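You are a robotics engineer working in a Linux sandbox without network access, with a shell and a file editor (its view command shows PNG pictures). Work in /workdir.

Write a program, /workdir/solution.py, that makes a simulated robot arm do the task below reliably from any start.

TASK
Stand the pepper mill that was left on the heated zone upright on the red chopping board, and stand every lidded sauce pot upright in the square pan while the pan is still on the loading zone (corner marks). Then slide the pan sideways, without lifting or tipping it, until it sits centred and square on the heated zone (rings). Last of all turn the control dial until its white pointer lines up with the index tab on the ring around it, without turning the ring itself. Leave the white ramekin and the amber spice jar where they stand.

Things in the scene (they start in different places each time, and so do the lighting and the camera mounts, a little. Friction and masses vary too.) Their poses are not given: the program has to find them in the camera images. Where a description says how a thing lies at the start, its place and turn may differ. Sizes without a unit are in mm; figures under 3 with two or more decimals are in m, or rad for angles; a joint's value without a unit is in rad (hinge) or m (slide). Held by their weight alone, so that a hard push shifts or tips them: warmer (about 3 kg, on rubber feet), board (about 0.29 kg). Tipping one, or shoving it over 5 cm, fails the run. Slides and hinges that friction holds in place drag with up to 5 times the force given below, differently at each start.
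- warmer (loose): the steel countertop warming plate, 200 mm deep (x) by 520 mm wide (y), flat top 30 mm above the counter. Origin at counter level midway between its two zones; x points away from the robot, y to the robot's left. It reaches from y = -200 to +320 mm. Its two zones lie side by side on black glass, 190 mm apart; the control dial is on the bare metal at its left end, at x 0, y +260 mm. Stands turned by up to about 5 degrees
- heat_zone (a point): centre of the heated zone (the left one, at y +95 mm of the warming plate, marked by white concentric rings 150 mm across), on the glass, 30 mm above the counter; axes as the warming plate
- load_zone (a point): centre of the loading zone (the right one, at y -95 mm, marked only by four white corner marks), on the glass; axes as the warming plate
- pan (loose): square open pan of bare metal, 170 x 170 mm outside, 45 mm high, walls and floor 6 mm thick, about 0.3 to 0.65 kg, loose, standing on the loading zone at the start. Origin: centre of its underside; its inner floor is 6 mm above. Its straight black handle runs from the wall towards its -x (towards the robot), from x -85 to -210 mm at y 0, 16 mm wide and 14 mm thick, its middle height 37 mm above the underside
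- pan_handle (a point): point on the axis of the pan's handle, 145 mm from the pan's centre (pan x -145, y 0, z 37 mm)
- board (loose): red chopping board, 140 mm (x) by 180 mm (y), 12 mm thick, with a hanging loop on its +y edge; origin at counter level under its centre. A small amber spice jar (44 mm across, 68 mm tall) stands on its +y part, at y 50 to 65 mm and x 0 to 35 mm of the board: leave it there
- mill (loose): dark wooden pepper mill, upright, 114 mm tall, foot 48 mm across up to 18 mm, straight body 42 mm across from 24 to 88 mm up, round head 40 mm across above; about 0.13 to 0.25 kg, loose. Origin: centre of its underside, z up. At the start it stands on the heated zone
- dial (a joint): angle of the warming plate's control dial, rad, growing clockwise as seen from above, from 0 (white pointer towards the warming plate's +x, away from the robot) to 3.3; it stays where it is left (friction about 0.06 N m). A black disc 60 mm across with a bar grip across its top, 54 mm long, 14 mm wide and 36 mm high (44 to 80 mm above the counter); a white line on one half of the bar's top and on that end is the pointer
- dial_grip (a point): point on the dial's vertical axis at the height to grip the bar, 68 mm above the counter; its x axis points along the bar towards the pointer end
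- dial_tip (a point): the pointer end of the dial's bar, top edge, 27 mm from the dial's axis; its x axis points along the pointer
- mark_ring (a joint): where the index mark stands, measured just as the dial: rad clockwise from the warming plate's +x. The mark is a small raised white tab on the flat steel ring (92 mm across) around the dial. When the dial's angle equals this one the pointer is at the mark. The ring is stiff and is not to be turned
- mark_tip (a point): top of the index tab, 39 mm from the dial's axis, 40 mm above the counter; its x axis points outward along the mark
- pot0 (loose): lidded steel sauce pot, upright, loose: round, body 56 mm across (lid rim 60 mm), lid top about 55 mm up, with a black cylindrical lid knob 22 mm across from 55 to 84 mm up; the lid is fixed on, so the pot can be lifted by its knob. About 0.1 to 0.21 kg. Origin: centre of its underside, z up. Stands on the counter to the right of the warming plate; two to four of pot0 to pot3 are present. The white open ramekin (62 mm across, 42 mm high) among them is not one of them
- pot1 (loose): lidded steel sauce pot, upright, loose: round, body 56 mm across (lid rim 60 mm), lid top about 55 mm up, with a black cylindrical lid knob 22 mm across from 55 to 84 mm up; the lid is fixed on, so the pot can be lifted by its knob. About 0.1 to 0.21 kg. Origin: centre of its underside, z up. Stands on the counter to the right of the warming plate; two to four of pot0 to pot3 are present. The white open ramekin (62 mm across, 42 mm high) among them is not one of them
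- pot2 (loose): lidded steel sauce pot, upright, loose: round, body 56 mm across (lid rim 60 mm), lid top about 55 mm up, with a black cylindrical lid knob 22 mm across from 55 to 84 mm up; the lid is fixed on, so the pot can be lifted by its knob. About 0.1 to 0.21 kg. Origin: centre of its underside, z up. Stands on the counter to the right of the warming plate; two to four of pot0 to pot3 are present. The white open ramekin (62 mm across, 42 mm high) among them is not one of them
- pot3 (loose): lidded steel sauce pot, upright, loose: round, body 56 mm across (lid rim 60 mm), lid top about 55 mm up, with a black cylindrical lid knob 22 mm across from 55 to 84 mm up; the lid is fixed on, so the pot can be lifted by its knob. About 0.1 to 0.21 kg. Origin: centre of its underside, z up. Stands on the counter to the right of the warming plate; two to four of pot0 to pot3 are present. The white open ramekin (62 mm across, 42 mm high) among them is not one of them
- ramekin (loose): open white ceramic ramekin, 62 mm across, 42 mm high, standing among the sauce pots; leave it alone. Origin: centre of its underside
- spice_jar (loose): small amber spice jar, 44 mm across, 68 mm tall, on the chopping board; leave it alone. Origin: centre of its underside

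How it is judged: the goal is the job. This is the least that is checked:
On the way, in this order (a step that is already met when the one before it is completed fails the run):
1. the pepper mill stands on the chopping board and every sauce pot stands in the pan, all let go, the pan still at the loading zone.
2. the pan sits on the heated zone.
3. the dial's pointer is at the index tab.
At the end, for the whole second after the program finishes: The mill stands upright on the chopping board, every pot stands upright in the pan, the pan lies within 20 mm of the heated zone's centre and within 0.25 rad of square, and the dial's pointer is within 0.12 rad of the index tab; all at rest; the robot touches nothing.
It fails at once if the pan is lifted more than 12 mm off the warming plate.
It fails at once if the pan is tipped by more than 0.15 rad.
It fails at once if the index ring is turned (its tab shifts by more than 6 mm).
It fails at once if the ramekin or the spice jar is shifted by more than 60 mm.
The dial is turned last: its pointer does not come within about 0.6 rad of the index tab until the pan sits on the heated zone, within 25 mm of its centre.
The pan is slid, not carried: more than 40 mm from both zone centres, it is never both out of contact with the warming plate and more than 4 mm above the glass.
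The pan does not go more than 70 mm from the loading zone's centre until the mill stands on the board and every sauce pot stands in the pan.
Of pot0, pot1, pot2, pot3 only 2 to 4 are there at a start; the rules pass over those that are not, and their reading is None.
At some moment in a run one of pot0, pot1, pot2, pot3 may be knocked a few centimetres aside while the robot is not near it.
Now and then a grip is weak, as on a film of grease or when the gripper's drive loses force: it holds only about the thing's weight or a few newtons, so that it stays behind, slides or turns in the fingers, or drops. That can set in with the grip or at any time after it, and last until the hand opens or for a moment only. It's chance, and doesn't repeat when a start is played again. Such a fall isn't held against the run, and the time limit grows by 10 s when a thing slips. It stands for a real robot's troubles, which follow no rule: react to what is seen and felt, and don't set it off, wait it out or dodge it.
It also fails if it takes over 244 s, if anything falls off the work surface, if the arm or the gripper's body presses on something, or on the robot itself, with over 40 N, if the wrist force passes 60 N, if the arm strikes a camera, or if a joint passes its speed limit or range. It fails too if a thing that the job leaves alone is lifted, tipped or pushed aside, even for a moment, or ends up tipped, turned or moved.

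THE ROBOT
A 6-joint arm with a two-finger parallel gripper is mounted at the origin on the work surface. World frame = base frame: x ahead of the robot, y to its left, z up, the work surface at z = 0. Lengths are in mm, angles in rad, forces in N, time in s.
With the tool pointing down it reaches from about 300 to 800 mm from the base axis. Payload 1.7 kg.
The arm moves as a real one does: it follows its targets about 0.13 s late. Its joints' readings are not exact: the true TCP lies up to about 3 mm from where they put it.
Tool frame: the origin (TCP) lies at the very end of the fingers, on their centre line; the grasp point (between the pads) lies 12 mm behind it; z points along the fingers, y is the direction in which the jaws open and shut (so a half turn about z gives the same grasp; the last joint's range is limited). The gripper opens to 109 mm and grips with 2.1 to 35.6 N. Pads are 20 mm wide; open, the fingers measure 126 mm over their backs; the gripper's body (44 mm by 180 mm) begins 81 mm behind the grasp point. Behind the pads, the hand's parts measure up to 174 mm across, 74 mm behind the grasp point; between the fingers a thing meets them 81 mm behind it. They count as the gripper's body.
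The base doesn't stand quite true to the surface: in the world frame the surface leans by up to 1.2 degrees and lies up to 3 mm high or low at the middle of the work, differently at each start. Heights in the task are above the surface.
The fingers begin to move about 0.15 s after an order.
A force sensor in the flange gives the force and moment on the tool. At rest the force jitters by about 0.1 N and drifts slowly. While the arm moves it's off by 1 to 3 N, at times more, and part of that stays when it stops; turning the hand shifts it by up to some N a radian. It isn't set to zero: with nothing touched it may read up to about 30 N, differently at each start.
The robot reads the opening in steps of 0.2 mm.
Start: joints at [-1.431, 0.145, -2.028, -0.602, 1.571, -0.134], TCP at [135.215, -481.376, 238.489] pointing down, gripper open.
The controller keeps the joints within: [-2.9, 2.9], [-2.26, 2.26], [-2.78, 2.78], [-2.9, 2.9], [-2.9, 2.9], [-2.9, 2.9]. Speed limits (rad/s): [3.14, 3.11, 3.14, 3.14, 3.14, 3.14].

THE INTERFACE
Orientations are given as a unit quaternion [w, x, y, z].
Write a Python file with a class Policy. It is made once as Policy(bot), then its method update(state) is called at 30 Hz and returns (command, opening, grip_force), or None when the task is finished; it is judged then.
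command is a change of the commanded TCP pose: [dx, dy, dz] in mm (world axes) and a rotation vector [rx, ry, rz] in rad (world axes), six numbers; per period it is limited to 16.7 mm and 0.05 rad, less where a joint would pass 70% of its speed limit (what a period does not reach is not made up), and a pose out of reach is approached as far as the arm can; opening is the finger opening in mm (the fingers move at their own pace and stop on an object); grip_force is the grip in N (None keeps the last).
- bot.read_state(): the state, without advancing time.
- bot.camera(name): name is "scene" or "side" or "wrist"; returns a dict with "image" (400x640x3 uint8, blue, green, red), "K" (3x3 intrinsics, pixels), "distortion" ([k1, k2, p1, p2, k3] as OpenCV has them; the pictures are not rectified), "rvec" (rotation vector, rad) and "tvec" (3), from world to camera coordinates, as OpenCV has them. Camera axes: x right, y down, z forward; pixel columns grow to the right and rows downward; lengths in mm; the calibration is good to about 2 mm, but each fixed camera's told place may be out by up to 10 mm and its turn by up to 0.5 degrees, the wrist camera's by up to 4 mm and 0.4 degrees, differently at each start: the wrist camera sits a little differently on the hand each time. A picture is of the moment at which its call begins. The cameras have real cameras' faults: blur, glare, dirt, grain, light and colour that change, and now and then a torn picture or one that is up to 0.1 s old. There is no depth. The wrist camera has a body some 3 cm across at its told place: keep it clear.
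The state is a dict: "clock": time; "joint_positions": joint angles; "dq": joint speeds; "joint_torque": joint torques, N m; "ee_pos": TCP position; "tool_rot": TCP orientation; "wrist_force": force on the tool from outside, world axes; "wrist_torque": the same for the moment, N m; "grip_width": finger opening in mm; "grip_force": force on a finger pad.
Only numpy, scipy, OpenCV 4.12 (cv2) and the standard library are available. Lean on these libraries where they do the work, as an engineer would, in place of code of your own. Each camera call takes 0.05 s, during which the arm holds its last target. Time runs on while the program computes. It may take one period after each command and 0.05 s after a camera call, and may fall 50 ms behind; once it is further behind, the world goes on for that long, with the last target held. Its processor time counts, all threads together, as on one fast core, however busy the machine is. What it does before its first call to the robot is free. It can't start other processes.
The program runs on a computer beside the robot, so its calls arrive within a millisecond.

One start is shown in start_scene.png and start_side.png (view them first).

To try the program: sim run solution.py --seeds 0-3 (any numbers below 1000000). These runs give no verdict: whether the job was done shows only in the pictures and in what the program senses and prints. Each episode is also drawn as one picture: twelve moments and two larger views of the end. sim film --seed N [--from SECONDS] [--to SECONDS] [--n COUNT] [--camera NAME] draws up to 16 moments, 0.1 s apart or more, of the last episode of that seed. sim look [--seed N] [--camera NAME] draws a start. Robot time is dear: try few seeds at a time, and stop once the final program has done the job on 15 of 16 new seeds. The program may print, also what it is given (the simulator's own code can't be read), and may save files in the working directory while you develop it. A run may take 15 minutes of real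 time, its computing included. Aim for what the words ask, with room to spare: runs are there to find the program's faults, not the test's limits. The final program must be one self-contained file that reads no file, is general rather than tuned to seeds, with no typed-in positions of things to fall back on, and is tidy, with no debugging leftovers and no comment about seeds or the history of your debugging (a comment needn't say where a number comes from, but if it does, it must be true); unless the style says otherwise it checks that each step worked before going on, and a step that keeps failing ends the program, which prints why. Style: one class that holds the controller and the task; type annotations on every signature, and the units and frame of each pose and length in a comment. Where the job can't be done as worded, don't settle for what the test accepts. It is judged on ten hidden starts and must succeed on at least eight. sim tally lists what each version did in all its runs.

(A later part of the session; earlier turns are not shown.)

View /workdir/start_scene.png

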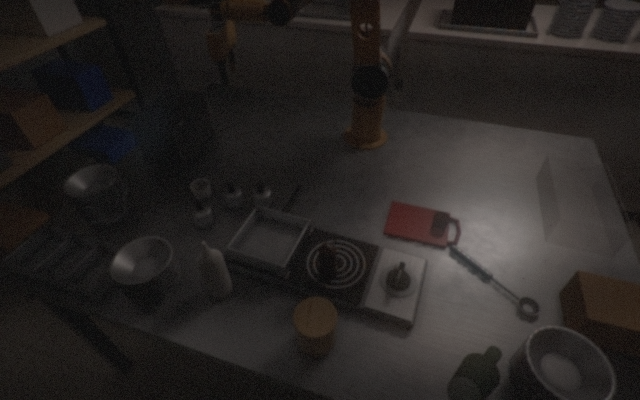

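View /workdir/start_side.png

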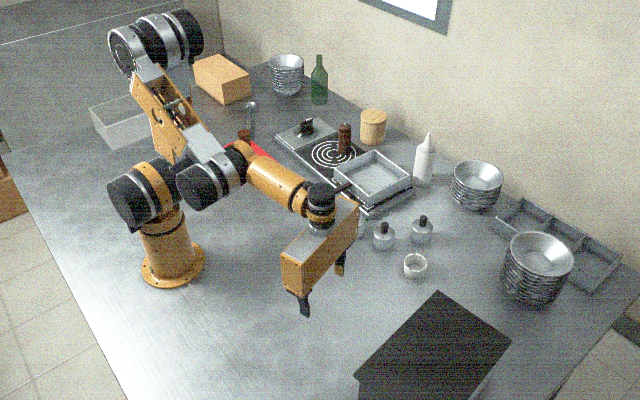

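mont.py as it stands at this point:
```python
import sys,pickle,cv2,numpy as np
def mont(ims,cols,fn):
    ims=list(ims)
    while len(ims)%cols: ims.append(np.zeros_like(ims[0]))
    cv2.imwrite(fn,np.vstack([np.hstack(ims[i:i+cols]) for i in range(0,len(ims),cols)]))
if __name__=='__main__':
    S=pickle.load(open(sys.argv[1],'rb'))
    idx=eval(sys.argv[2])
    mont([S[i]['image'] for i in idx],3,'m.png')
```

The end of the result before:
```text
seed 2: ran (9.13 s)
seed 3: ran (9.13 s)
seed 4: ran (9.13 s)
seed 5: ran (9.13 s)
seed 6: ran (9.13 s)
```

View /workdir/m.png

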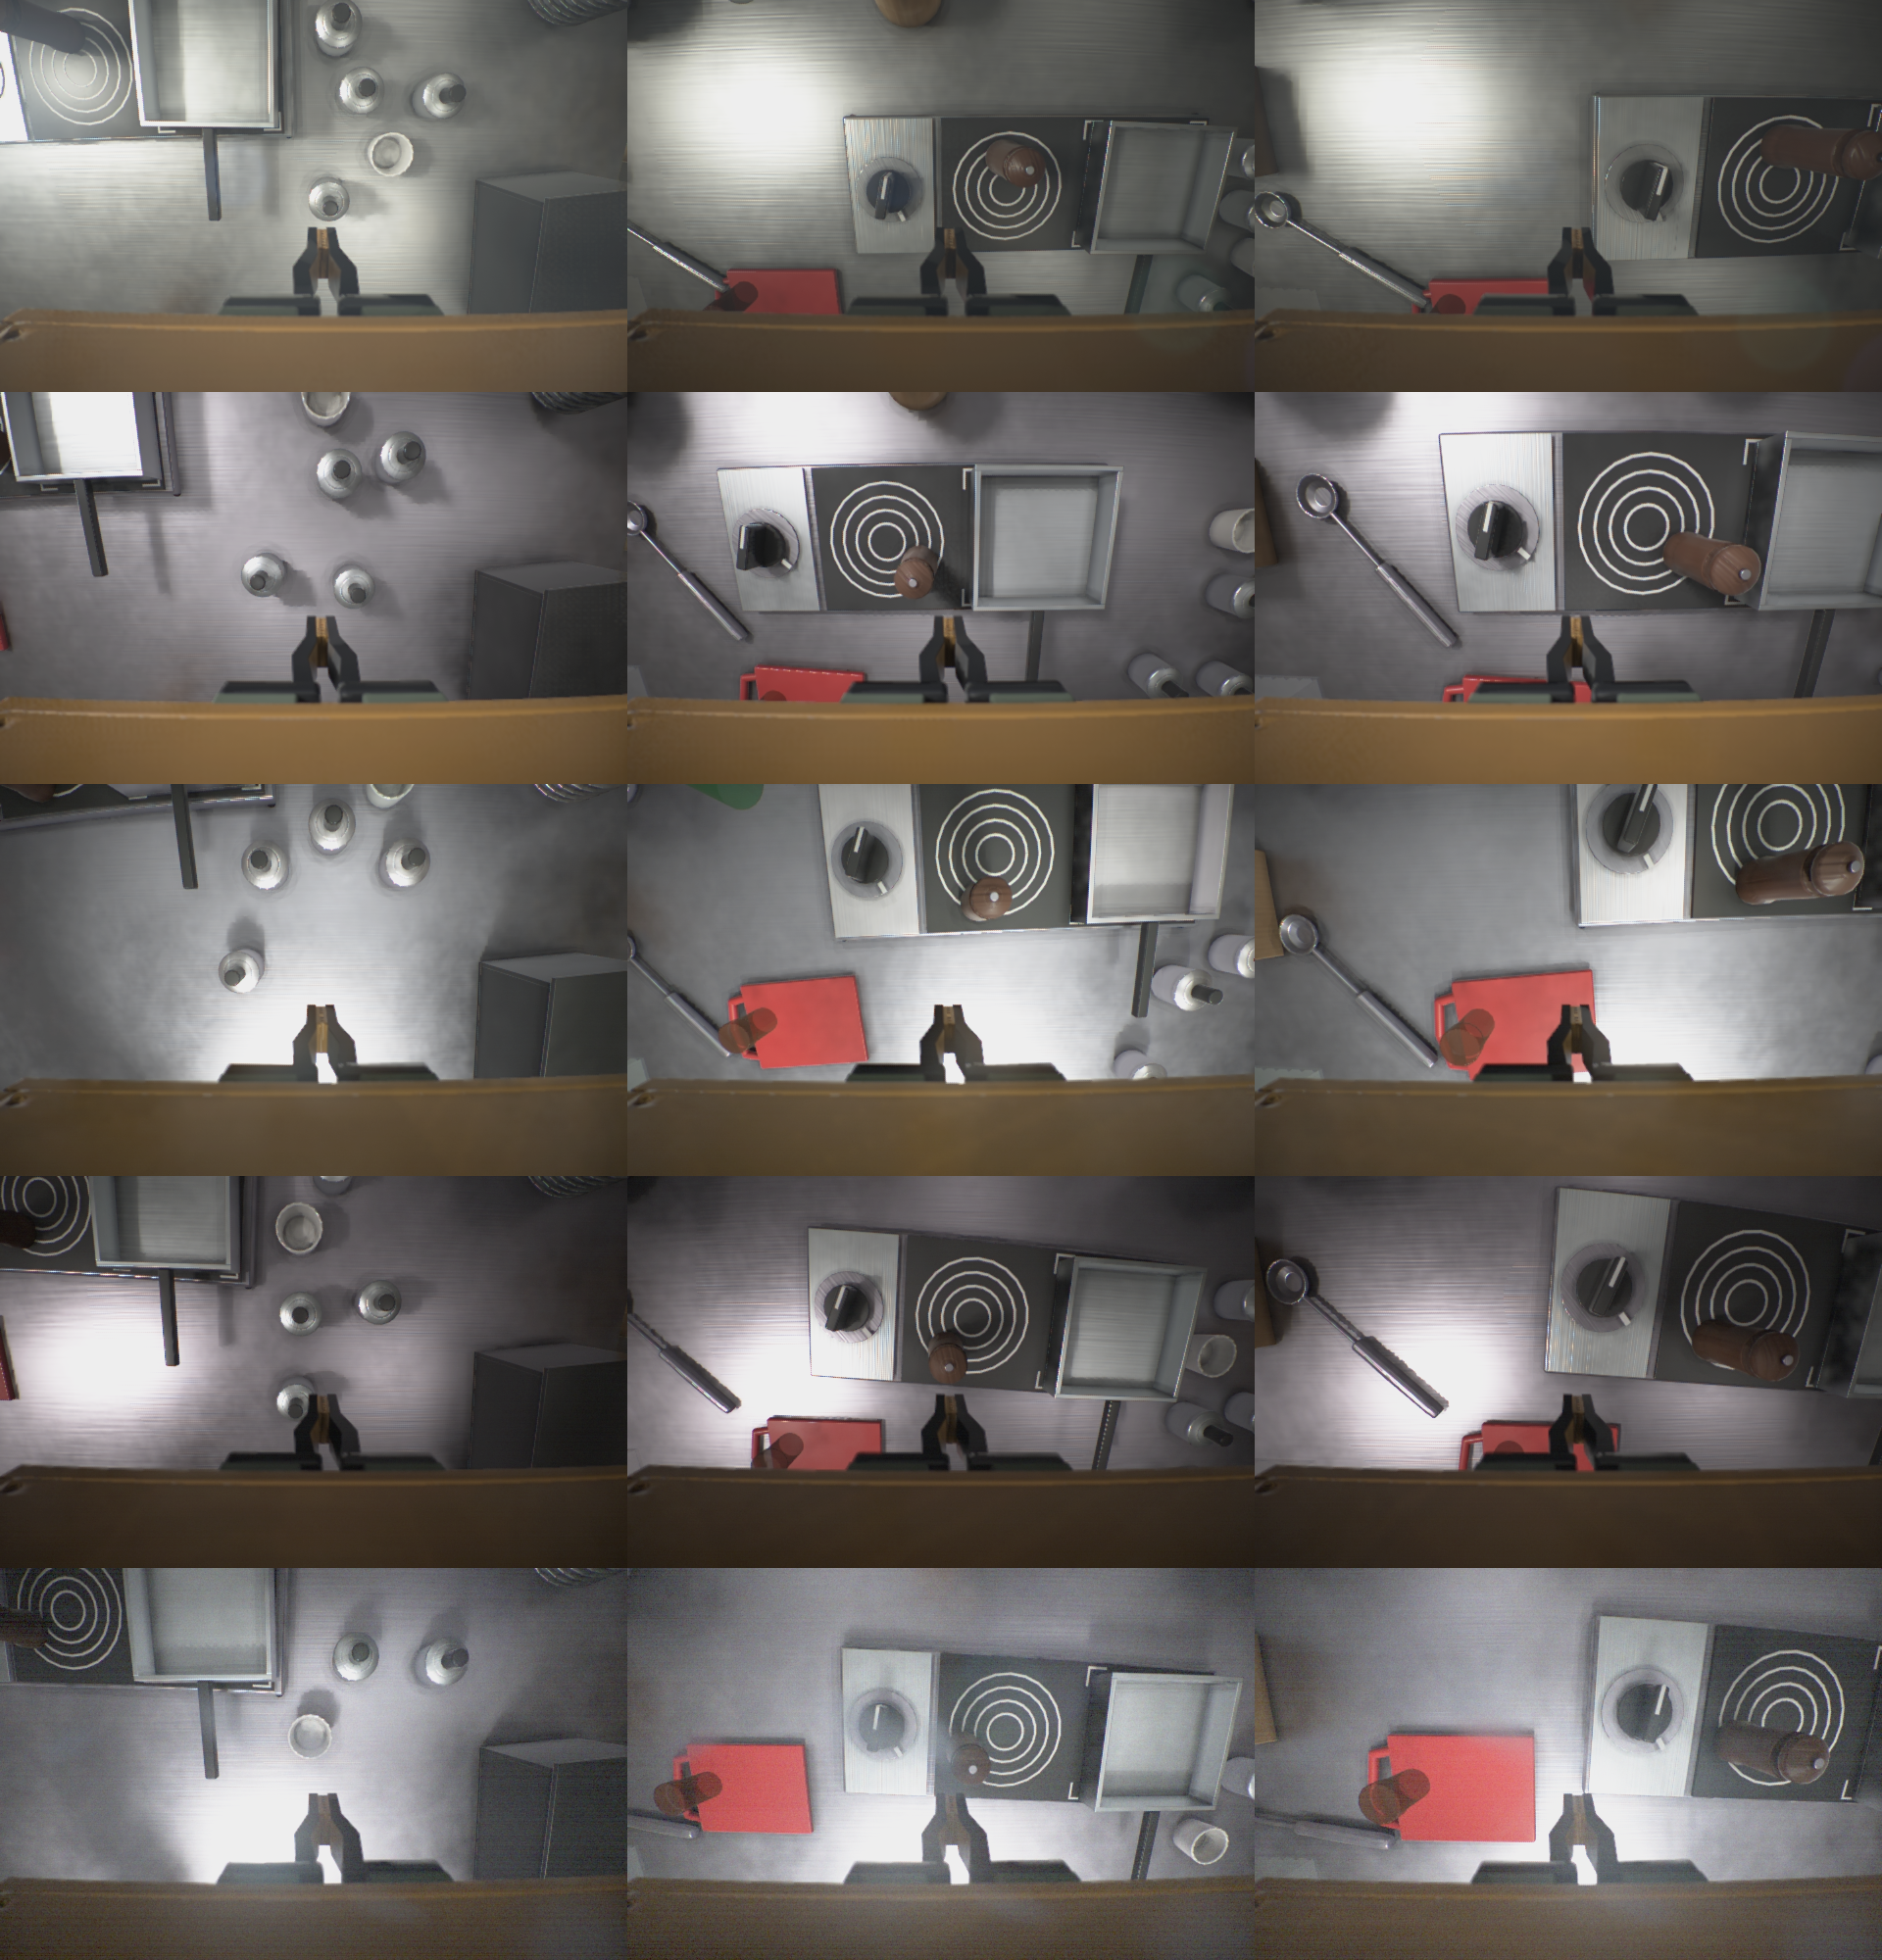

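```bash
cd /workdir; cat > o.py <<'E'
import pickle,cv2,numpy as np
from mont import mont
def proj(c,P):
    R=cv2.Rodrigues(np.array(c['rvec'],float))[0]; X=P@R.T+np.ravel(c['tvec'])
    x=X[...,:2]/X[...,2:]; r2=(x**2).sum(-1,keepdims=True); d=c['distortion']; K=np.array(c['K'])
    return x*(1+d[0]*r2+d[1]*r2*r2)*[K[0,0],K[1,1]]+K[:2,2]
def ortho(c,cx,cy,z,hx,hy,s):
    X,Y=np.meshgrid(cx-np.arange(-hx,hx,s),cy-np.arange(-hy,hy,s),indexing='ij')
    uv=proj(c,np.dstack([X,Y,0*X+z])).astype('f4')
    return cv2.remap(c['image'],uv,None,cv2.INTER_CUBIC)
if __name__=='__main__':
    S=pickle.load(open('data/a2.pkl','rb'))
    ims=[ortho(S[i],630,80,30,130,320,1/3) for i in (5,6)]
    mont(ims,1,'m.png')
    for k in range(1,6):
        S=pickle.load(open(f'data/a{k}.pkl','rb'))
        from scipy.spatial.transform import Rotation as Rot
        for c in S[2:4]:
            R=cv2.Rodrigues(np.array(c['rvec'],float))[0]; C=-R.T@np.ravel(c['tvec']); T=Rot.from_quat(c['st']['tool_rot'],scalar_first=True).as_matrix()
            print((T.T@(C-c['st']['ee_pos'])).round(2),Rot.from_matrix(T.T@R.T).as_rotvec().round(4),c['K'][0][0],c['K'][1][1],c['distortion'])
E
python3 o.py
```

View /workdir/m.png

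```text
[  66.16   -2.82 -161.11] [-0.1928 -0.1916  1.5626] 278.11111111111114 282.05555555555554 [-0.0428 -0.001   0.      0.      0.    ]
[  66.16   -2.81 -161.13] [-0.1928 -0.1915  1.5627] 278.11111111111114 282.05555555555554 [-0.0428 -0.001   0.      0.      0.    ]
[  66.15   -2.81 -161.12] [-0.1928 -0.1915  1.5627] 278.11111111111114 282.05555555555554 [-0.0428 -0.001   0.      0.      0.    ]
[  66.16   -2.81 -161.13] [-0.1928 -0.1915  1.5626] 278.11111111111114 282.05555555555554 [-0.0428 -0.001   0.      0.      0.    ]
[  66.15   -2.82 -161.11] [-0.1928 -0.1916  1.5626] 278.11111111111114 282.05555555555554 [-0.0428 -0.001   0.      0.      0.    ]
[  66.14   -2.84 -161.1 ] [-0.1928 -0.1916  1.5625] 278.11111111111114 282.05555555555554 [-0.0428 -0.001   0.      0.      0.    ]
[  66.16   -2.81 -161.12] [-0.1928 -0.1915  1.5627] 278.11111111111114 282.05555555555554 [-0.0428 -0.001   0.      0.      0.    ]
[  66.16   -2.82 -161.12] [-0.1928 -0.1916  1.5626] 278.11111111111114 282.05555555555554 [-0.0428 -0.001   0.      0.      0.    ]
[  66.16   -2.82 -161.12] [-0.1928 -0.1916  1.5626] 278.11111111111114 282.05555555555554 [-0.0428 -0.001   0.      0.      0.    ]
[  66.13   -2.85 -161.06] [-0.1929 -0.1916  1.5623] 278.11111111111114 282.05555555555554 [-0.0428 -0.001   0.      0.      0.    ]
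```

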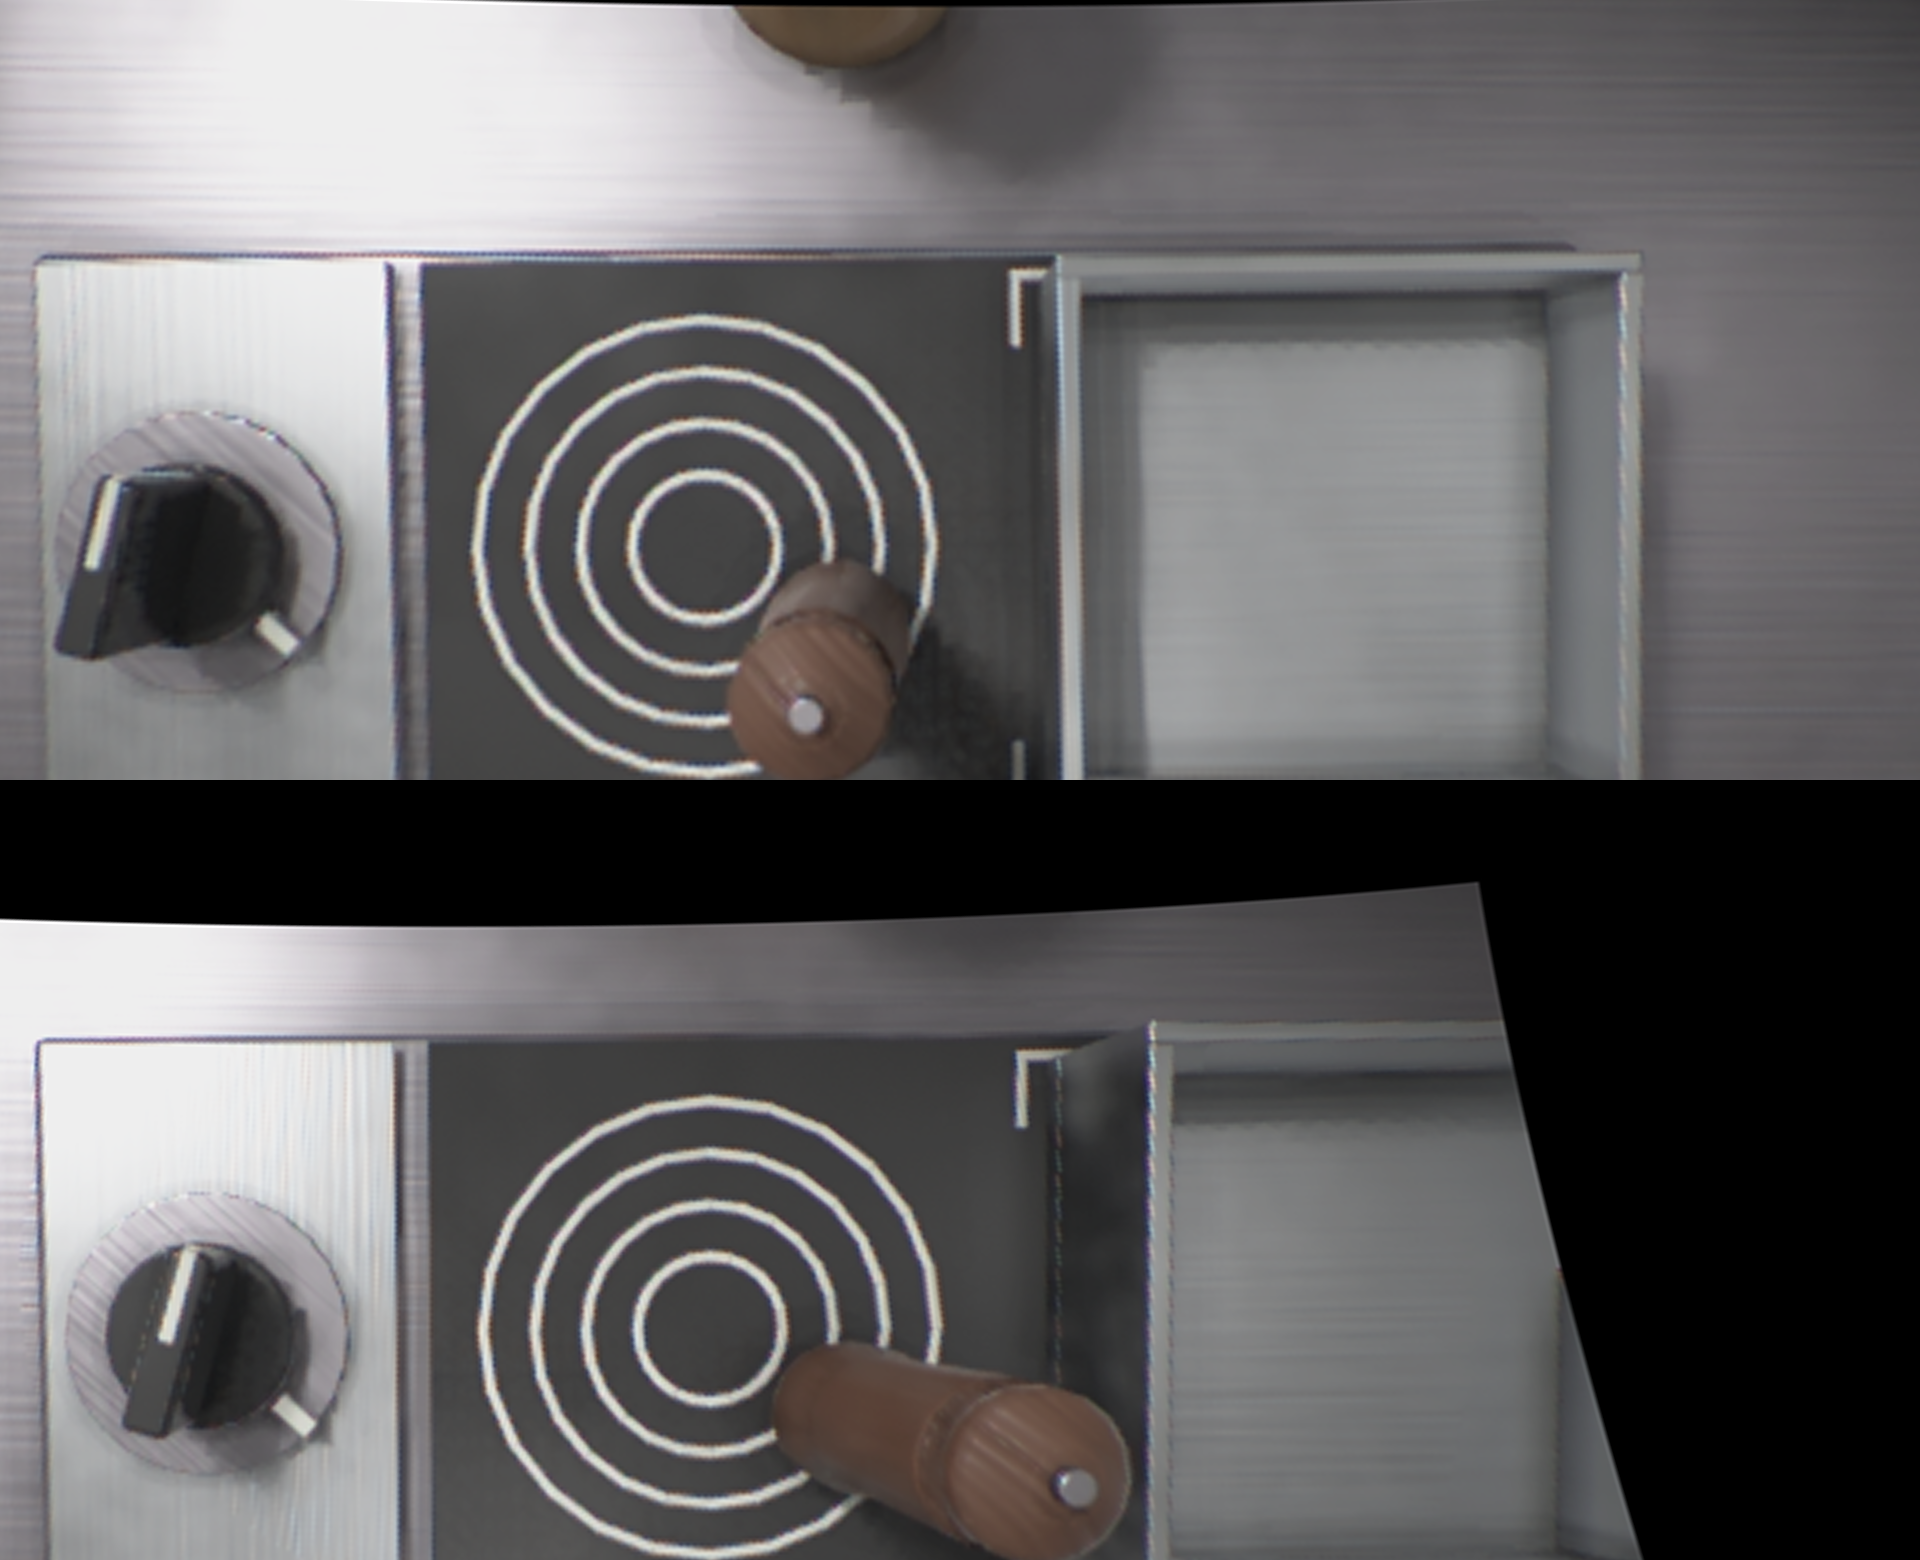

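```bash
cd /workdir; cat > vision.py <<'E'
"""Load the pan, clear the heated zone, slide the pan onto it and set the dial.

Everything is found with the wrist camera, by matching outlines of the known shapes to its pictures.

Units and frames: lengths are in mm, angles in rad, forces in N, times in s. Points are in the world
(base) frame unless a comment names another one. A "pose" is [x, y, z, yaw]: a thing's origin in the
world frame and its turn about +z, anticlockwise from above. The hand's yaw is that of the tool's x axis.
"""
from typing import Any, Callable, Generator, Iterable, Optional, Sequence

import cv2
import numpy as np
from scipy.ndimage import maximum_filter
from scipy.optimize import least_squares, minimize
from scipy.spatial.transform import Rotation

Array = np.ndarray
View = dict[str, Any]  # one wrist picture with its camera pose, see Policy.snap
Edge = tuple[Array, Array, int, int]  # points, outward normals, channel, polarity, see edge()
Model = list[Edge]
Steps = Generator[Array, None, Any]  # yields one TCP command per control period

GREY, RED = 0, 1  # channels of a view
LIGHT, EITHER, DARK = 1, 0, -1  # how the inside of an edge compares with its outside

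# ---------------------------------------------------------------- shapes (mm, each in its own frame)


def edge(levels: Sequence[Array], normals: Array, polarity: int, channel: int = GREY) -> Edge:
    """An outline given at several heights; the camera's place decides which one forms the silhouette."""
    return np.stack(levels, 1).astype(np.float32), normals.astype(np.float32), channel, polarity


def round_edge(profile: Sequence[tuple[float, float]], polarity: int, count: int, channel: int = GREY) -> Edge:
    """Outline of an upright solid of revolution; profile is (radius, height) pairs in mm."""
    angles = (np.arange(count) + 0.5) * 2 * np.pi / count
    normals = np.c_[np.cos(angles), np.sin(angles), np.zeros(count)]
    return edge([normals * radius + (0, 0, z) for radius, z in profile], normals, polarity, channel)


def box_edge(x: tuple[float, float], y: tuple[float, float], heights: Sequence[float], polarity: int,
             spacing: float, sides: str = "xXyY", channel: int = GREY) -> Edge:
    """Outline of a box spanning x and y (mm); in sides, x is the face at low x, X that at high x, and so on."""
    points, normals = [], []
    for side in sides:
        axis, high = "xy".index(side.lower()), side.isupper()
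        start, stop = (y, x)[axis]
        count = max(2, round((stop - start) / spacing))
        point, normal = np.zeros((count, 3)), np.zeros((count, 3))
        point[:, axis] = (x, y)[axis][high]
        point[:, 1 - axis] = start + (np.arange(count) + 0.5) * (stop - start) / count
        normal[:, axis] = 1 if high else -1
        points.append(point)
        normals.append(normal)
    return edge([np.vstack(points) + (0, 0, z) for z in heights], np.vstack(normals), polarity, channel)


RING_RADII = (24.0, 41.0, 58.0, 75.0)  # mm, centre lines of the heated zone's rings
RING_WIDTH = 3.6  # mm
# RINGS and PLATE have their origin on the counter under the heated zone's centre, axes as the warmer.
RINGS = [round_edge([(radius + side * RING_WIDTH / 2, 30)], side, int(radius / 2))
         for radius in RING_RADII for side in (LIGHT, DARK)]
PLATE = [box_edge((-94, 94), (-90, 93), [30], DARK, 6, "xXY"),
         box_edge((-94, 94), (105, 220), [30], EITHER, 6),
         round_edge([(30, 35), (30, 44)], DARK, 24)]
PLATE[2][0][..., 1] += 165
PAN = [box_edge((-85, 85), (-85, 85), [45], EITHER, 8),
       box_edge((-79, 79), (-79, 79), [45], EITHER, 8),
       box_edge((-210, -105), (-8, 8), [30, 44], DARK, 4, "xyY")]
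KNOB = [round_edge([(11, 56), (11, 84)], DARK, 20)]
LID = [round_edge([(30, 51)], EITHER, 28)]
MILL = [round_edge([(24, 0), (24, 18), (21, 86), (20, 98), (15, 107)], EITHER, 40, RED),
        round_edge([(4.5, 114)], LIGHT, 12)]
BOARD = [box_edge((-70, 70), (-90, 90), [0, 12], LIGHT, 8, channel=RED)]
DIAL = [round_edge([(30, 35), (30, 44)], DARK, 36),
        box_edge((0, 27), (-2.3, 2.3), [80], LIGHT, 1.5, "xyY")]
TAB = [box_edge((32, 46), (-3, 3), [40], LIGHT, 1.5)]

# ---------------------------------------------------------------- geometry and matching


def place(pose: Array, local: Sequence[float]) -> Array:
    """World point (mm) of a point given in the frame of pose."""
    return pose[:3] + Rotation.from_euler("z", pose[3]).apply(local)


def local_to(pose: Array, point: Array) -> Array:
    """A world point (mm) in the frame of pose."""
    return Rotation.from_euler("z", -pose[3]).apply(point[..., :3] - pose[:3])


def wrap(angle: float, period: float = 2 * np.pi) -> float:
    """The angle (rad) brought to within half a period of zero."""
    return (angle + period / 2) % period - period / 2


def project(view: View, points: Array) -> Array:
    """Pixels of world points (mm), of any leading shape; cv2.projectPoints is too slow for dense searches."""
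    rays = (points - view["eye"].astype(points.dtype)) @ view["axes"].astype(points.dtype)
    depth = np.maximum(rays[..., 2], 1)
    x, y = rays[..., 0] / depth, rays[..., 1] / depth
    r2 = np.minimum(x * x + y * y, 4)
    k1, k2 = view["distortion"][:2].tolist()
    (fx, _, cx), (_, fy, cy), _ = view["K"].tolist()
    gain = 1 + r2 * (k1 + r2 * k2)
    return np.stack([x * gain * fx + cx, y * gain * fy + cy], -1)


def sample(view: View, channel: int, points: Array) -> Array:
    """Channel values at an M x N x 3 array of world points (mm); NaN where hidden or out of the picture."""
    pixels = project(view, points).astype(np.float32)
    return cv2.remap(view["channels"][channel], pixels, None, cv2.INTER_LINEAR, borderValue=np.nan)


def make_view(image: Array, shot: dict[str, Any], state: dict[str, Any]) -> View:
    """Turn a wrist picture into contrast channels, with the hand masked out, and attach the told camera pose."""
    axes = cv2.Rodrigues(np.asarray(shot["rvec"], float))[0].T  # columns: camera axes in the world
    eye = -axes @ np.ravel(shot["tvec"])  # camera centre, world, mm
    view = {"axes": axes, "eye": eye, "told": (axes, eye),
            "K": np.asarray(shot["K"], float), "distortion": np.ravel(shot["distortion"])}
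    image = cv2.GaussianBlur(image.astype(np.float32), (0, 0), 0.7)
    grey = cv2.cvtColor(image, cv2.COLOR_BGR2GRAY)
    grey = grey / (0.12 * (cv2.blur(grey, (61, 61)) + 15))
    red = cv2.GaussianBlur(np.log((image[..., 2] + 15) / (image[..., 1] + 15)), (0, 0), 0.8) / 0.08
    hand = np.zeros(grey.shape, np.uint8)
    hand[288:] = 1  # the gripper's body fills the rows below this one
    tool = Rotation.from_quat(state["tool_rot"], scalar_first=True)
    half = state["grip_width"] / 2
    for side in (-1, 1):
        finger = [(x, side * y, z) for x in (-14, 14) for y in (half - 4, half + 18) for z in (-75, 3)]  # tool, mm
        pixels = project(view, tool.apply(finger) + state["ee_pos"])
        cv2.fillConvexPoly(hand, cv2.convexHull(pixels.astype(np.int32)), 1)
    view["channels"] = [np.where(hand, np.float32(np.nan), channel) for channel in (grey, red)]
    return view


def silhouette(view: View, part: Edge, poses: Array) -> tuple[Array, Array]:
    """World points (mm) and normals, each M x N x 3, of an edge as this view sees it at M poses."""
    points, normals = part[:2]
    poses = poses.astype(np.float32)
    turn = Rotation.from_euler("z", poses[:, 3:]).as_matrix().astype(np.float32).transpose(0, 2, 1)
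    chosen = points[:, 0]
    if points.shape[1] > 1:
        eye = (turn @ (view["eye"].astype(np.float32) - poses[:, :3])[..., None])[..., 0]  # model frame
        outward = (points * normals[:, None]).sum(-1) - (eye @ normals.T)[..., None]
        level = (outward / (eye[:, 2, None, None] - points[..., 2])).argmax(-1)
        chosen = points[np.arange(len(points)), level]
    return chosen @ turn + poses[:, None, :3], normals @ turn


def match(views: Sequence[View], model: Model, poses: Array, reach: float) -> Array:
    """How well the model shows at each pose, at most 1, from the contrast reach mm to either side of its edges."""
    total, seen = np.zeros(len(poses)), np.zeros(len(poses))
    for view in views:
        for part in model:
            points, normals = silhouette(view, part, poses)
            channel, polarity = part[2:]
            step = sample(view, channel, points - reach * normals) - sample(view, channel, points + reach * normals)
            step = step * polarity if polarity else np.abs(step)
            total += np.nansum(step / (1 + np.abs(step)), 1)
            seen += np.isfinite(step).sum(1)
    return total / np.maximum(seen, 0.8 * sum(len(part[0]) for part in model))


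def grid(centre: Array, span: Sequence[float], step: Sequence[float]) -> Array:
    """Poses within +-span of centre, step apart (both as [x, y, z, yaw] in mm and rad)."""
    ranges = [c + d * np.arange(-round(s / d), round(s / d) + 1) for c, s, d in zip(centre, span, step)]
    return np.stack(np.meshgrid(*ranges, indexing="ij"), -1).reshape(-1, 4)


def search(views: Sequence[View], model: Model, poses: Array, reach: float) -> Array:
    """The pose, of those given, at which the model shows best."""
    return poses[match(views, model, poses, reach).argmax()]


def refine(views: Sequence[View], model: Model, pose: Array, free: Sequence[float],
           reach: float = 1.5) -> tuple[Array, float]:
    """Best pose near the given one, and its match; free is the first step for [x, y, z, yaw], 0 to hold one."""
    basis = np.diag(free)[np.nonzero(free)]
    start = np.zeros(len(basis))
    result = minimize(lambda u: -match(views, model, (pose + u @ basis)[None], reach)[0], start,
                      method="Nelder-Mead", options={"initial_simplex": np.vstack([start, np.eye(len(basis))]),
                                                     "xatol": 0.06, "fatol": 1e-3, "maxfev": 120})
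    return pose + result.x @ basis, -result.fun


def find_rings(views: Sequence[View]) -> tuple[Array, float]:
    """Pose under the heated zone's centre (yaw unknown) and its correlation, from the views' plan pictures."""
    cell = 2.5  # mm
    offsets = np.arange(-34, 35) * cell
    radius = np.hypot(*np.meshgrid(offsets, offsets))
    template = sum(np.exp(-((radius - r) / 3) ** 2) for r in RING_RADII).astype(np.float32)
    best = np.zeros(4), -1.0
    for view in views:
        xs, ys = (view["eye"][i] + np.arange(-130, 131) * cell for i in (0, 1))
        points = np.stack([*np.meshgrid(xs, ys, indexing="ij"), np.full((len(xs), len(ys)), 30.0)], -1)
        plan = sample(view, GREY, points)
        ridges = np.nan_to_num(np.tanh(plan - cv2.GaussianBlur(plan, (9, 9), 2)))
        scores = cv2.matchTemplate(ridges, template - template.mean(), cv2.TM_CCORR)
        scores /= ((template - template.mean()) ** 2).sum()
        i, j = np.unravel_index(scores.argmax(), scores.shape)
        if scores[i, j] > best[1]:
            best = np.array([xs[i + 34], ys[j + 34], 0, 0]), float(scores[i, j])
    return best


def find_knobs(views: Sequence[View], poses: Array, step: float) -> list[tuple[Array, float]]:
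    """Likely poses of upright pots and their matches, among poses that lie step mm apart."""
    scores = match(views, KNOB, poses, 4.0)
    found = []
    while scores.max() > 0.4 and len(found) < 10:
        best = poses[scores.argmax()]
        found.append((best, scores.max()))
        scores[np.linalg.norm(poses[:, :2] - best[:2], axis=1) < 40] = -1
    return found
E
cat > t1.py <<'E'
import pickle,time,sys
from vision import *
from mont import mont
np.set_printoptions(precision=2,suppress=True,linewidth=200)
def draw(im,v,model,pose,col,sc=1):
    for part in model:
        P,_=silhouette(v,part,pose[None])
        for u in project(v,P)[0]: cv2.circle(im,(int(round((u[0]+.5)*sc-.5)),int(round((u[1]+.5)*sc-.5))),0 if sc<2 else 1,col,-1)
if __name__=='__main__':
  out=[]
  for k in range(6):
    S=[c for c in pickle.load(open(f'data/a{k}.pkl','rb')) if c['name']=='wrist']
    if k==0: S=[S[i] for i in (1,2,3,7,6,5)]
    V=[make_view(c['image'],c,c['st']) for c in S]
    t=time.time()
    h,s=find_rings(V); print(k,'rings',h,round(s,2),time.time()-t)
    for v in V[2:5]: print('   ',*refine([v],RINGS,search([v],RINGS,grid(h,(6,6,8,0),(2,2,8,1)),2),(1,1,3,0)))
    h,s=refine(V[2:5],RINGS,h,(2,2,3,0))
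    h=search(V[2:5],PLATE,grid(h,(0,0,0,.15),(1,1,1,.01)),2); h,s2=refine(V[2:5],PLATE,h,(0,0,0,.01)); print(' warm',h,s,s2,time.time()-t)
    p=np.r_[place(h,(0,-190,0))+(0,0,30),h[3]]
    p=search(V[1:4],PAN,grid(p,(21,21,0,.15),(3,3,1,.03)),2.5); p,s=refine(V[1:4],PAN,p,(2,2,2,.02)); print(' pan',local_to(h,p),p[3]-h[3],s,time.time()-t)
    m=search(V[2:5],MILL,grid(h+(0,0,30,0),(72,72,0,0),(3,3,1,1)),3); m,s=refine(V[2:5],MILL,m,(2,2,2,0)); print(' mill',local_to(h,m),s,time.time()-t)
    b=search(V[5:],BOARD,grid(np.array([420,320,0,0]),(150,150,0,.4),(12,12,1,.1)),9); b,s=refine(V[4:],BOARD,b,(4,4,0,.04),5);b,s=refine(V[4:],BOARD,b,(2,2,2,.02),2); print(' board',b,s,time.time()-t)
    d=np.r_[place(h,(0,165,0)),0]
    d=search(V[3:5],DIAL,grid(d,(4,4,0,np.pi),(2,2,1,.08)),2); d,s=refine(V[3:5],DIAL,d,(1,1,1,.04)); 
    tb=search(V[3:5],TAB,grid(d,(0,0,0,np.pi),(2,2,1,.02)),2); tb,s2=refine(V[3:5],TAB,tb,(0,0,0,.02)); print(' dial',local_to(h,d),wrap(h[3]-d[3]),s,(h[3]-tb[3])%(2*np.pi),s2,time.time()-t)
    K=find_knobs(V[:3],grid(np.array([450,-370,0,0]),(280,220,0,0),(4,4,1,1)),4)
    pots=[]
    for q,s in K:
        q,s2=refine(V[:3],KNOB+LID,q,(2,2,3,0)); print('  pot',q,round(s,2),round(s2,2),match(V[:3],KNOB,q[None],4),match(V[:3],LID,q[None],1.5)); pots.append(q)
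    print(time.time()-t)
    for i in (0,3):
        im=cv2.resize(S[i]['image'][:300],None,fx=1.5,fy=1.5,interpolation=cv2.INTER_CUBIC); v=V[i]
        for mo,po in [(RINGS+PLATE,h),(PAN,p),(MILL,m),(BOARD,b),(DIAL,d),(TAB,tb)]+[(KNOB+LID,q) for q in pots]: draw(im,v,mo,po,(0,255,0),1.5)
        out.append(im)
  mont(out[:6],2,'m.png'); mont(out[6:],2,'m2.png')
E
OMP_NUM_THREADS=1 python3 t1.py
```

View /workdir/m.png

```text
0 rings [637.99 129.93   0.     0.  ] 1.38 0.01868295669555664
    [638.75 132.09  -4.27   0.  ] 0.752302919115339
    [638.7  131.93  -4.1    0.  ] 0.75976427233949
    [638.16 130.6   -3.7    0.  ] 0.7738755041239213
 warm [638.33 131.4   -2.57   0.04] 0.7576344532220542 0.5256271900809311 0.15358185768127441
 pan [   3.8  -192.98   30.04] 0.0005671100367963949 0.6757264310497627 0.27889132499694824
 mill [-23.39 -42.86  31.37] 0.5240964644994491 0.32634997367858887
 board [348.62 414.13  -0.19   0.09] 0.70975102186203 0.40357470512390137
 dial [ -0.17 164.2    0.12] 0.37197183605703144 0.6915378061930338 2.5307218360570314 0.8204122323256272 0.4439387321472168
  pot [ 538.   -266.39   -0.56    0.  ] 0.76 0.54 [0.76] [0.46]
  pot [ 353.5  -372.03    2.62    0.  ] 0.75 0.49 [0.77] [0.4]
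  pot [ 560.79 -373.23   -0.78    0.  ] 0.72 0.5 [0.73] [0.4]
0.5804975032806396
1 rings [528.41  -2.46   0.     0.  ] 1.15 0.014139175415039062
    [526.63  -0.89  -1.89   0.  ] 0.6912346552777034
    [525.25  -1.56  -2.23   0.  ] 0.6976485175882431
    [523.57  -3.67  -2.7    0.  ] 0.6685960876698397
 warm [525.75  -1.71  -0.23   0.01] 0.6179083426233748 0.5037660598754883 0.18140387535095215
 pan [   3.73 -192.41   28.09] -0.029290342153220347 0.6029058277016819 0.307476282119751
 mill [42.71  7.74 32.  ] 0.4852770071763259 0.34810519218444824
 board [315.61 349.99   2.95   0.01] 0.7454043301669034 0.4099297523498535
 dial [ -1.15 165.05   2.2 ] 0.2138334433642144 0.6732687505086263 2.7107084433642146 0.5051030745873084 0.44599056243896484
  pot [ 341.5  -350.38   -8.41    0.  ] 0.75 0.61 [0.76] [0.59]
  pot [ 485.78 -504.08   -8.28    0.  ] 0.7 0.46 [0.71] [0.37]
  pot [ 572.13 -359.86   -6.47    0.  ] 0.69 0.49 [0.73] [0.4]
  pot [ 491.52 -392.36   -6.88    0.  ] 0.67 0.49 [0.73] [0.39]
  pot [ 339.26 -201.27    2.16    0.  ] 0.4 0.21 [0.36] [0.15]
0.6426444053649902
2 rings [578.39 164.8    0.     0.  ] 1.39 0.014598608016967773
    [578.82 164.88   2.84   0.  ] 0.6504986651089727
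    [578.06 164.87   1.79   0.  ] 0.7625660020477918
    [577.55 163.87   1.1    0.  ] 0.802099271696441
 warm [578.12 164.53   3.04   0.01] 0.7308108830938533 0.5711221045083041 0.14899897575378418
 pan [   2.79 -196.98   26.88] 0.005378517146737051 0.671492017520014 0.26843762397766113
 mill [-30.58 -44.49  29.16] 0.5750500116592798 0.3089745044708252
 board [300.77 312.99  -4.88  -0.08] 0.731246979907155 0.37369751930236816
 dial [ -1.43 162.76   5.02] 0.2700794468964971 0.70633425394694 2.283829446896497 0.7729071103609525 0.42058467864990234
  pot [ 502.43 -361.7    -4.6     0.  ] 0.75 0.5 [0.75] [0.4]
  pot [ 348.93 -386.87   -8.14    0.  ] 0.74 0.52 [0.76] [0.41]
  pot [ 367.58 -255.46   -4.57    0.  ] 0.72 0.53 [0.7] [0.5]
  pot [ 523.53 -444.43   -5.38    0.  ] 0.7 0.55 [0.74] [0.49]
  pot [ 381.79 -294.09    0.14    0.  ] 0.46 0.17 [0.46] [0.12]
0.6181509494781494
3 rings [678.09  21.87   0.     0.  ] 1.17 0.016920804977416992
    [677.89  22.71  -3.92   0.  ] 0.7634674772924307
    [678.07  21.45  -4.34   0.  ] 0.7468878882271903
    [676.87  21.95  -2.23   0.  ] 0.5915132712344734
 warm [677.25  21.97  -2.38   0.04] 0.7047077391269433 0.5718960026101885 0.1798419952392578
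 pan [  -2.14 -185.69   31.43] 0.010584681290988718 0.6659538244745534 0.3009922504425049
 mill [-56.6   22.92  32.71] 0.5702439271486722 0.34697413444519043
 board [437.22 304.77  -2.93   0.09] 0.7955627756670487 0.4051985740661621
 dial [  0.2  165.38  -0.84] 0.3401796091441067 0.7281596742827317 2.645179609144107 0.687082840846135 0.4438285827636719
  pot [ 504.45 -264.67   -0.72    0.  ] 0.77 0.55 [0.78] [0.46]
  pot [ 507.45 -450.37   -1.7     0.  ] 0.75 0.56 [0.77] [0.5]
  pot [ 364.87 -224.82    1.97    0.  ] 0.74 0.51 [0.74] [0.42]
  pot [ 551.42 -351.37   -0.44    0.  ] 0.71 0.56 [0.72] [0.51]
  pot [ 486.78 -169.56   -4.07    0.  ] 0.46 0.2 [0.43] [0.1]
  pot [ 599.63 -407.34   -1.5     0.  ] 0.46 0.35 [0.48] [0.34]
  pot [ 589.09 -224.41   -0.29    0.  ] 0.45 0.29 [0.47] [0.26]
  pot [ 645.69 -569.96    0.48    0.  ] 0.41 0.24 [0.43] [0.23]
0.7017488479614258
4 rings [588.41  49.81   0.     0.  ] 1.44 0.015495538711547852
    [590.01  49.94  -1.29   0.  ] 0.764232299765762
    [588.62  49.5   -2.56   0.  ] 0.7676469501183958
    [587.59  47.4   -3.38   0.  ] 0.657497873111647
 warm [588.6   49.29  -1.06  -0.08] 0.684480722258691 0.49250537221745927 0.15683770179748535
 pan [   0.43 -193.43   26.9 ] 0.04126376243341101 0.6568333914074621 0.279247522354126
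 mill [-44.91  31.67  30.95] 0.5592101965195093 0.32665514945983887
 board [361.4  276.43   0.88  -0.02] 0.7803981451340664 0.38317131996154785
 dial [ -1.13 164.79   3.05] 0.35457505833079805 0.7218083699544271 2.410825058330798 0.6543623667496902 0.4291384220123291
  pot [ 621.02 -353.29   -8.35    0.  ] 0.72 0.49 [0.77] [0.39]
  pot [ 429.75 -311.02  -10.27    0.  ] 0.67 0.57 [0.77] [0.5]
  pot [ 445.79 -419.57  -11.76    0.  ] 0.64 0.55 [0.72] [0.48]
  pot [ 576.5  -240.17    6.44    0.  ] 0.43 0.25 [0.41] [0.23]
  pot [ 342.18 -280.03    7.42    0.  ] 0.42 0.22 [0.42] [0.18]
  pot [ 392.53 -218.77    1.24    0.  ] 0.4 0.18 [0.38] [0.14]
0.6574246883392334
5 rings [560.92   7.59   0.     0.  ] 1.43 0.015072345733642578
    [560.09   5.04   3.64   0.  ] 0.7072671822139195
    [559.53   4.15   2.49   0.  ] 0.6966047141016746
    [558.55   4.36   4.17   0.  ] 0.5705554193379928
 warm [559.57   4.67   4.09  -0.05] 0.6475941250924351 0.4801841001401002 0.17113089561462402
 pan [  -0.78 -197.     28.96] 0.05549398108834852 0.5912720919104395 0.28241682052612305
 mill [-24.5   55.93  31.32] 0.4301119234737934 0.32311081886291504
 board [469.47 384.24   3.9   -0.01] 0.7629083797631674 0.37624263763427734
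 dial [  0.47 165.12   1.33] 0.15731031471262913 0.6398988087972005 2.552935314712629 0.5490237382742075 0.4132661819458008
  pot [ 489.21 -502.45    1.8     0.  ] 0.79 0.55 [0.79] [0.47]
  pot [ 494.26 -383.18    1.45    0.  ] 0.73 0.56 [0.74] [0.49]
  pot [ 481.41 -258.41    0.74    0.  ] 0.5 0.35 [0.52] [0.33]
  pot [ 396.69 -307.82  -10.41    0.  ] 0.49 0.32 [0.52] [0.27]
  pot [ 353.83 -198.25    3.66    0.  ] 0.46 0.21 [0.37] [0.14]
  pot [ 662.89 -592.11  -18.21    0.  ] 0.4 0.29 [0.39] [0.3]
  pot [ 441.73 -188.72   -4.56    0.  ] 0.4 0.27 [0.39] [0.28]
0.6609907150268555
```

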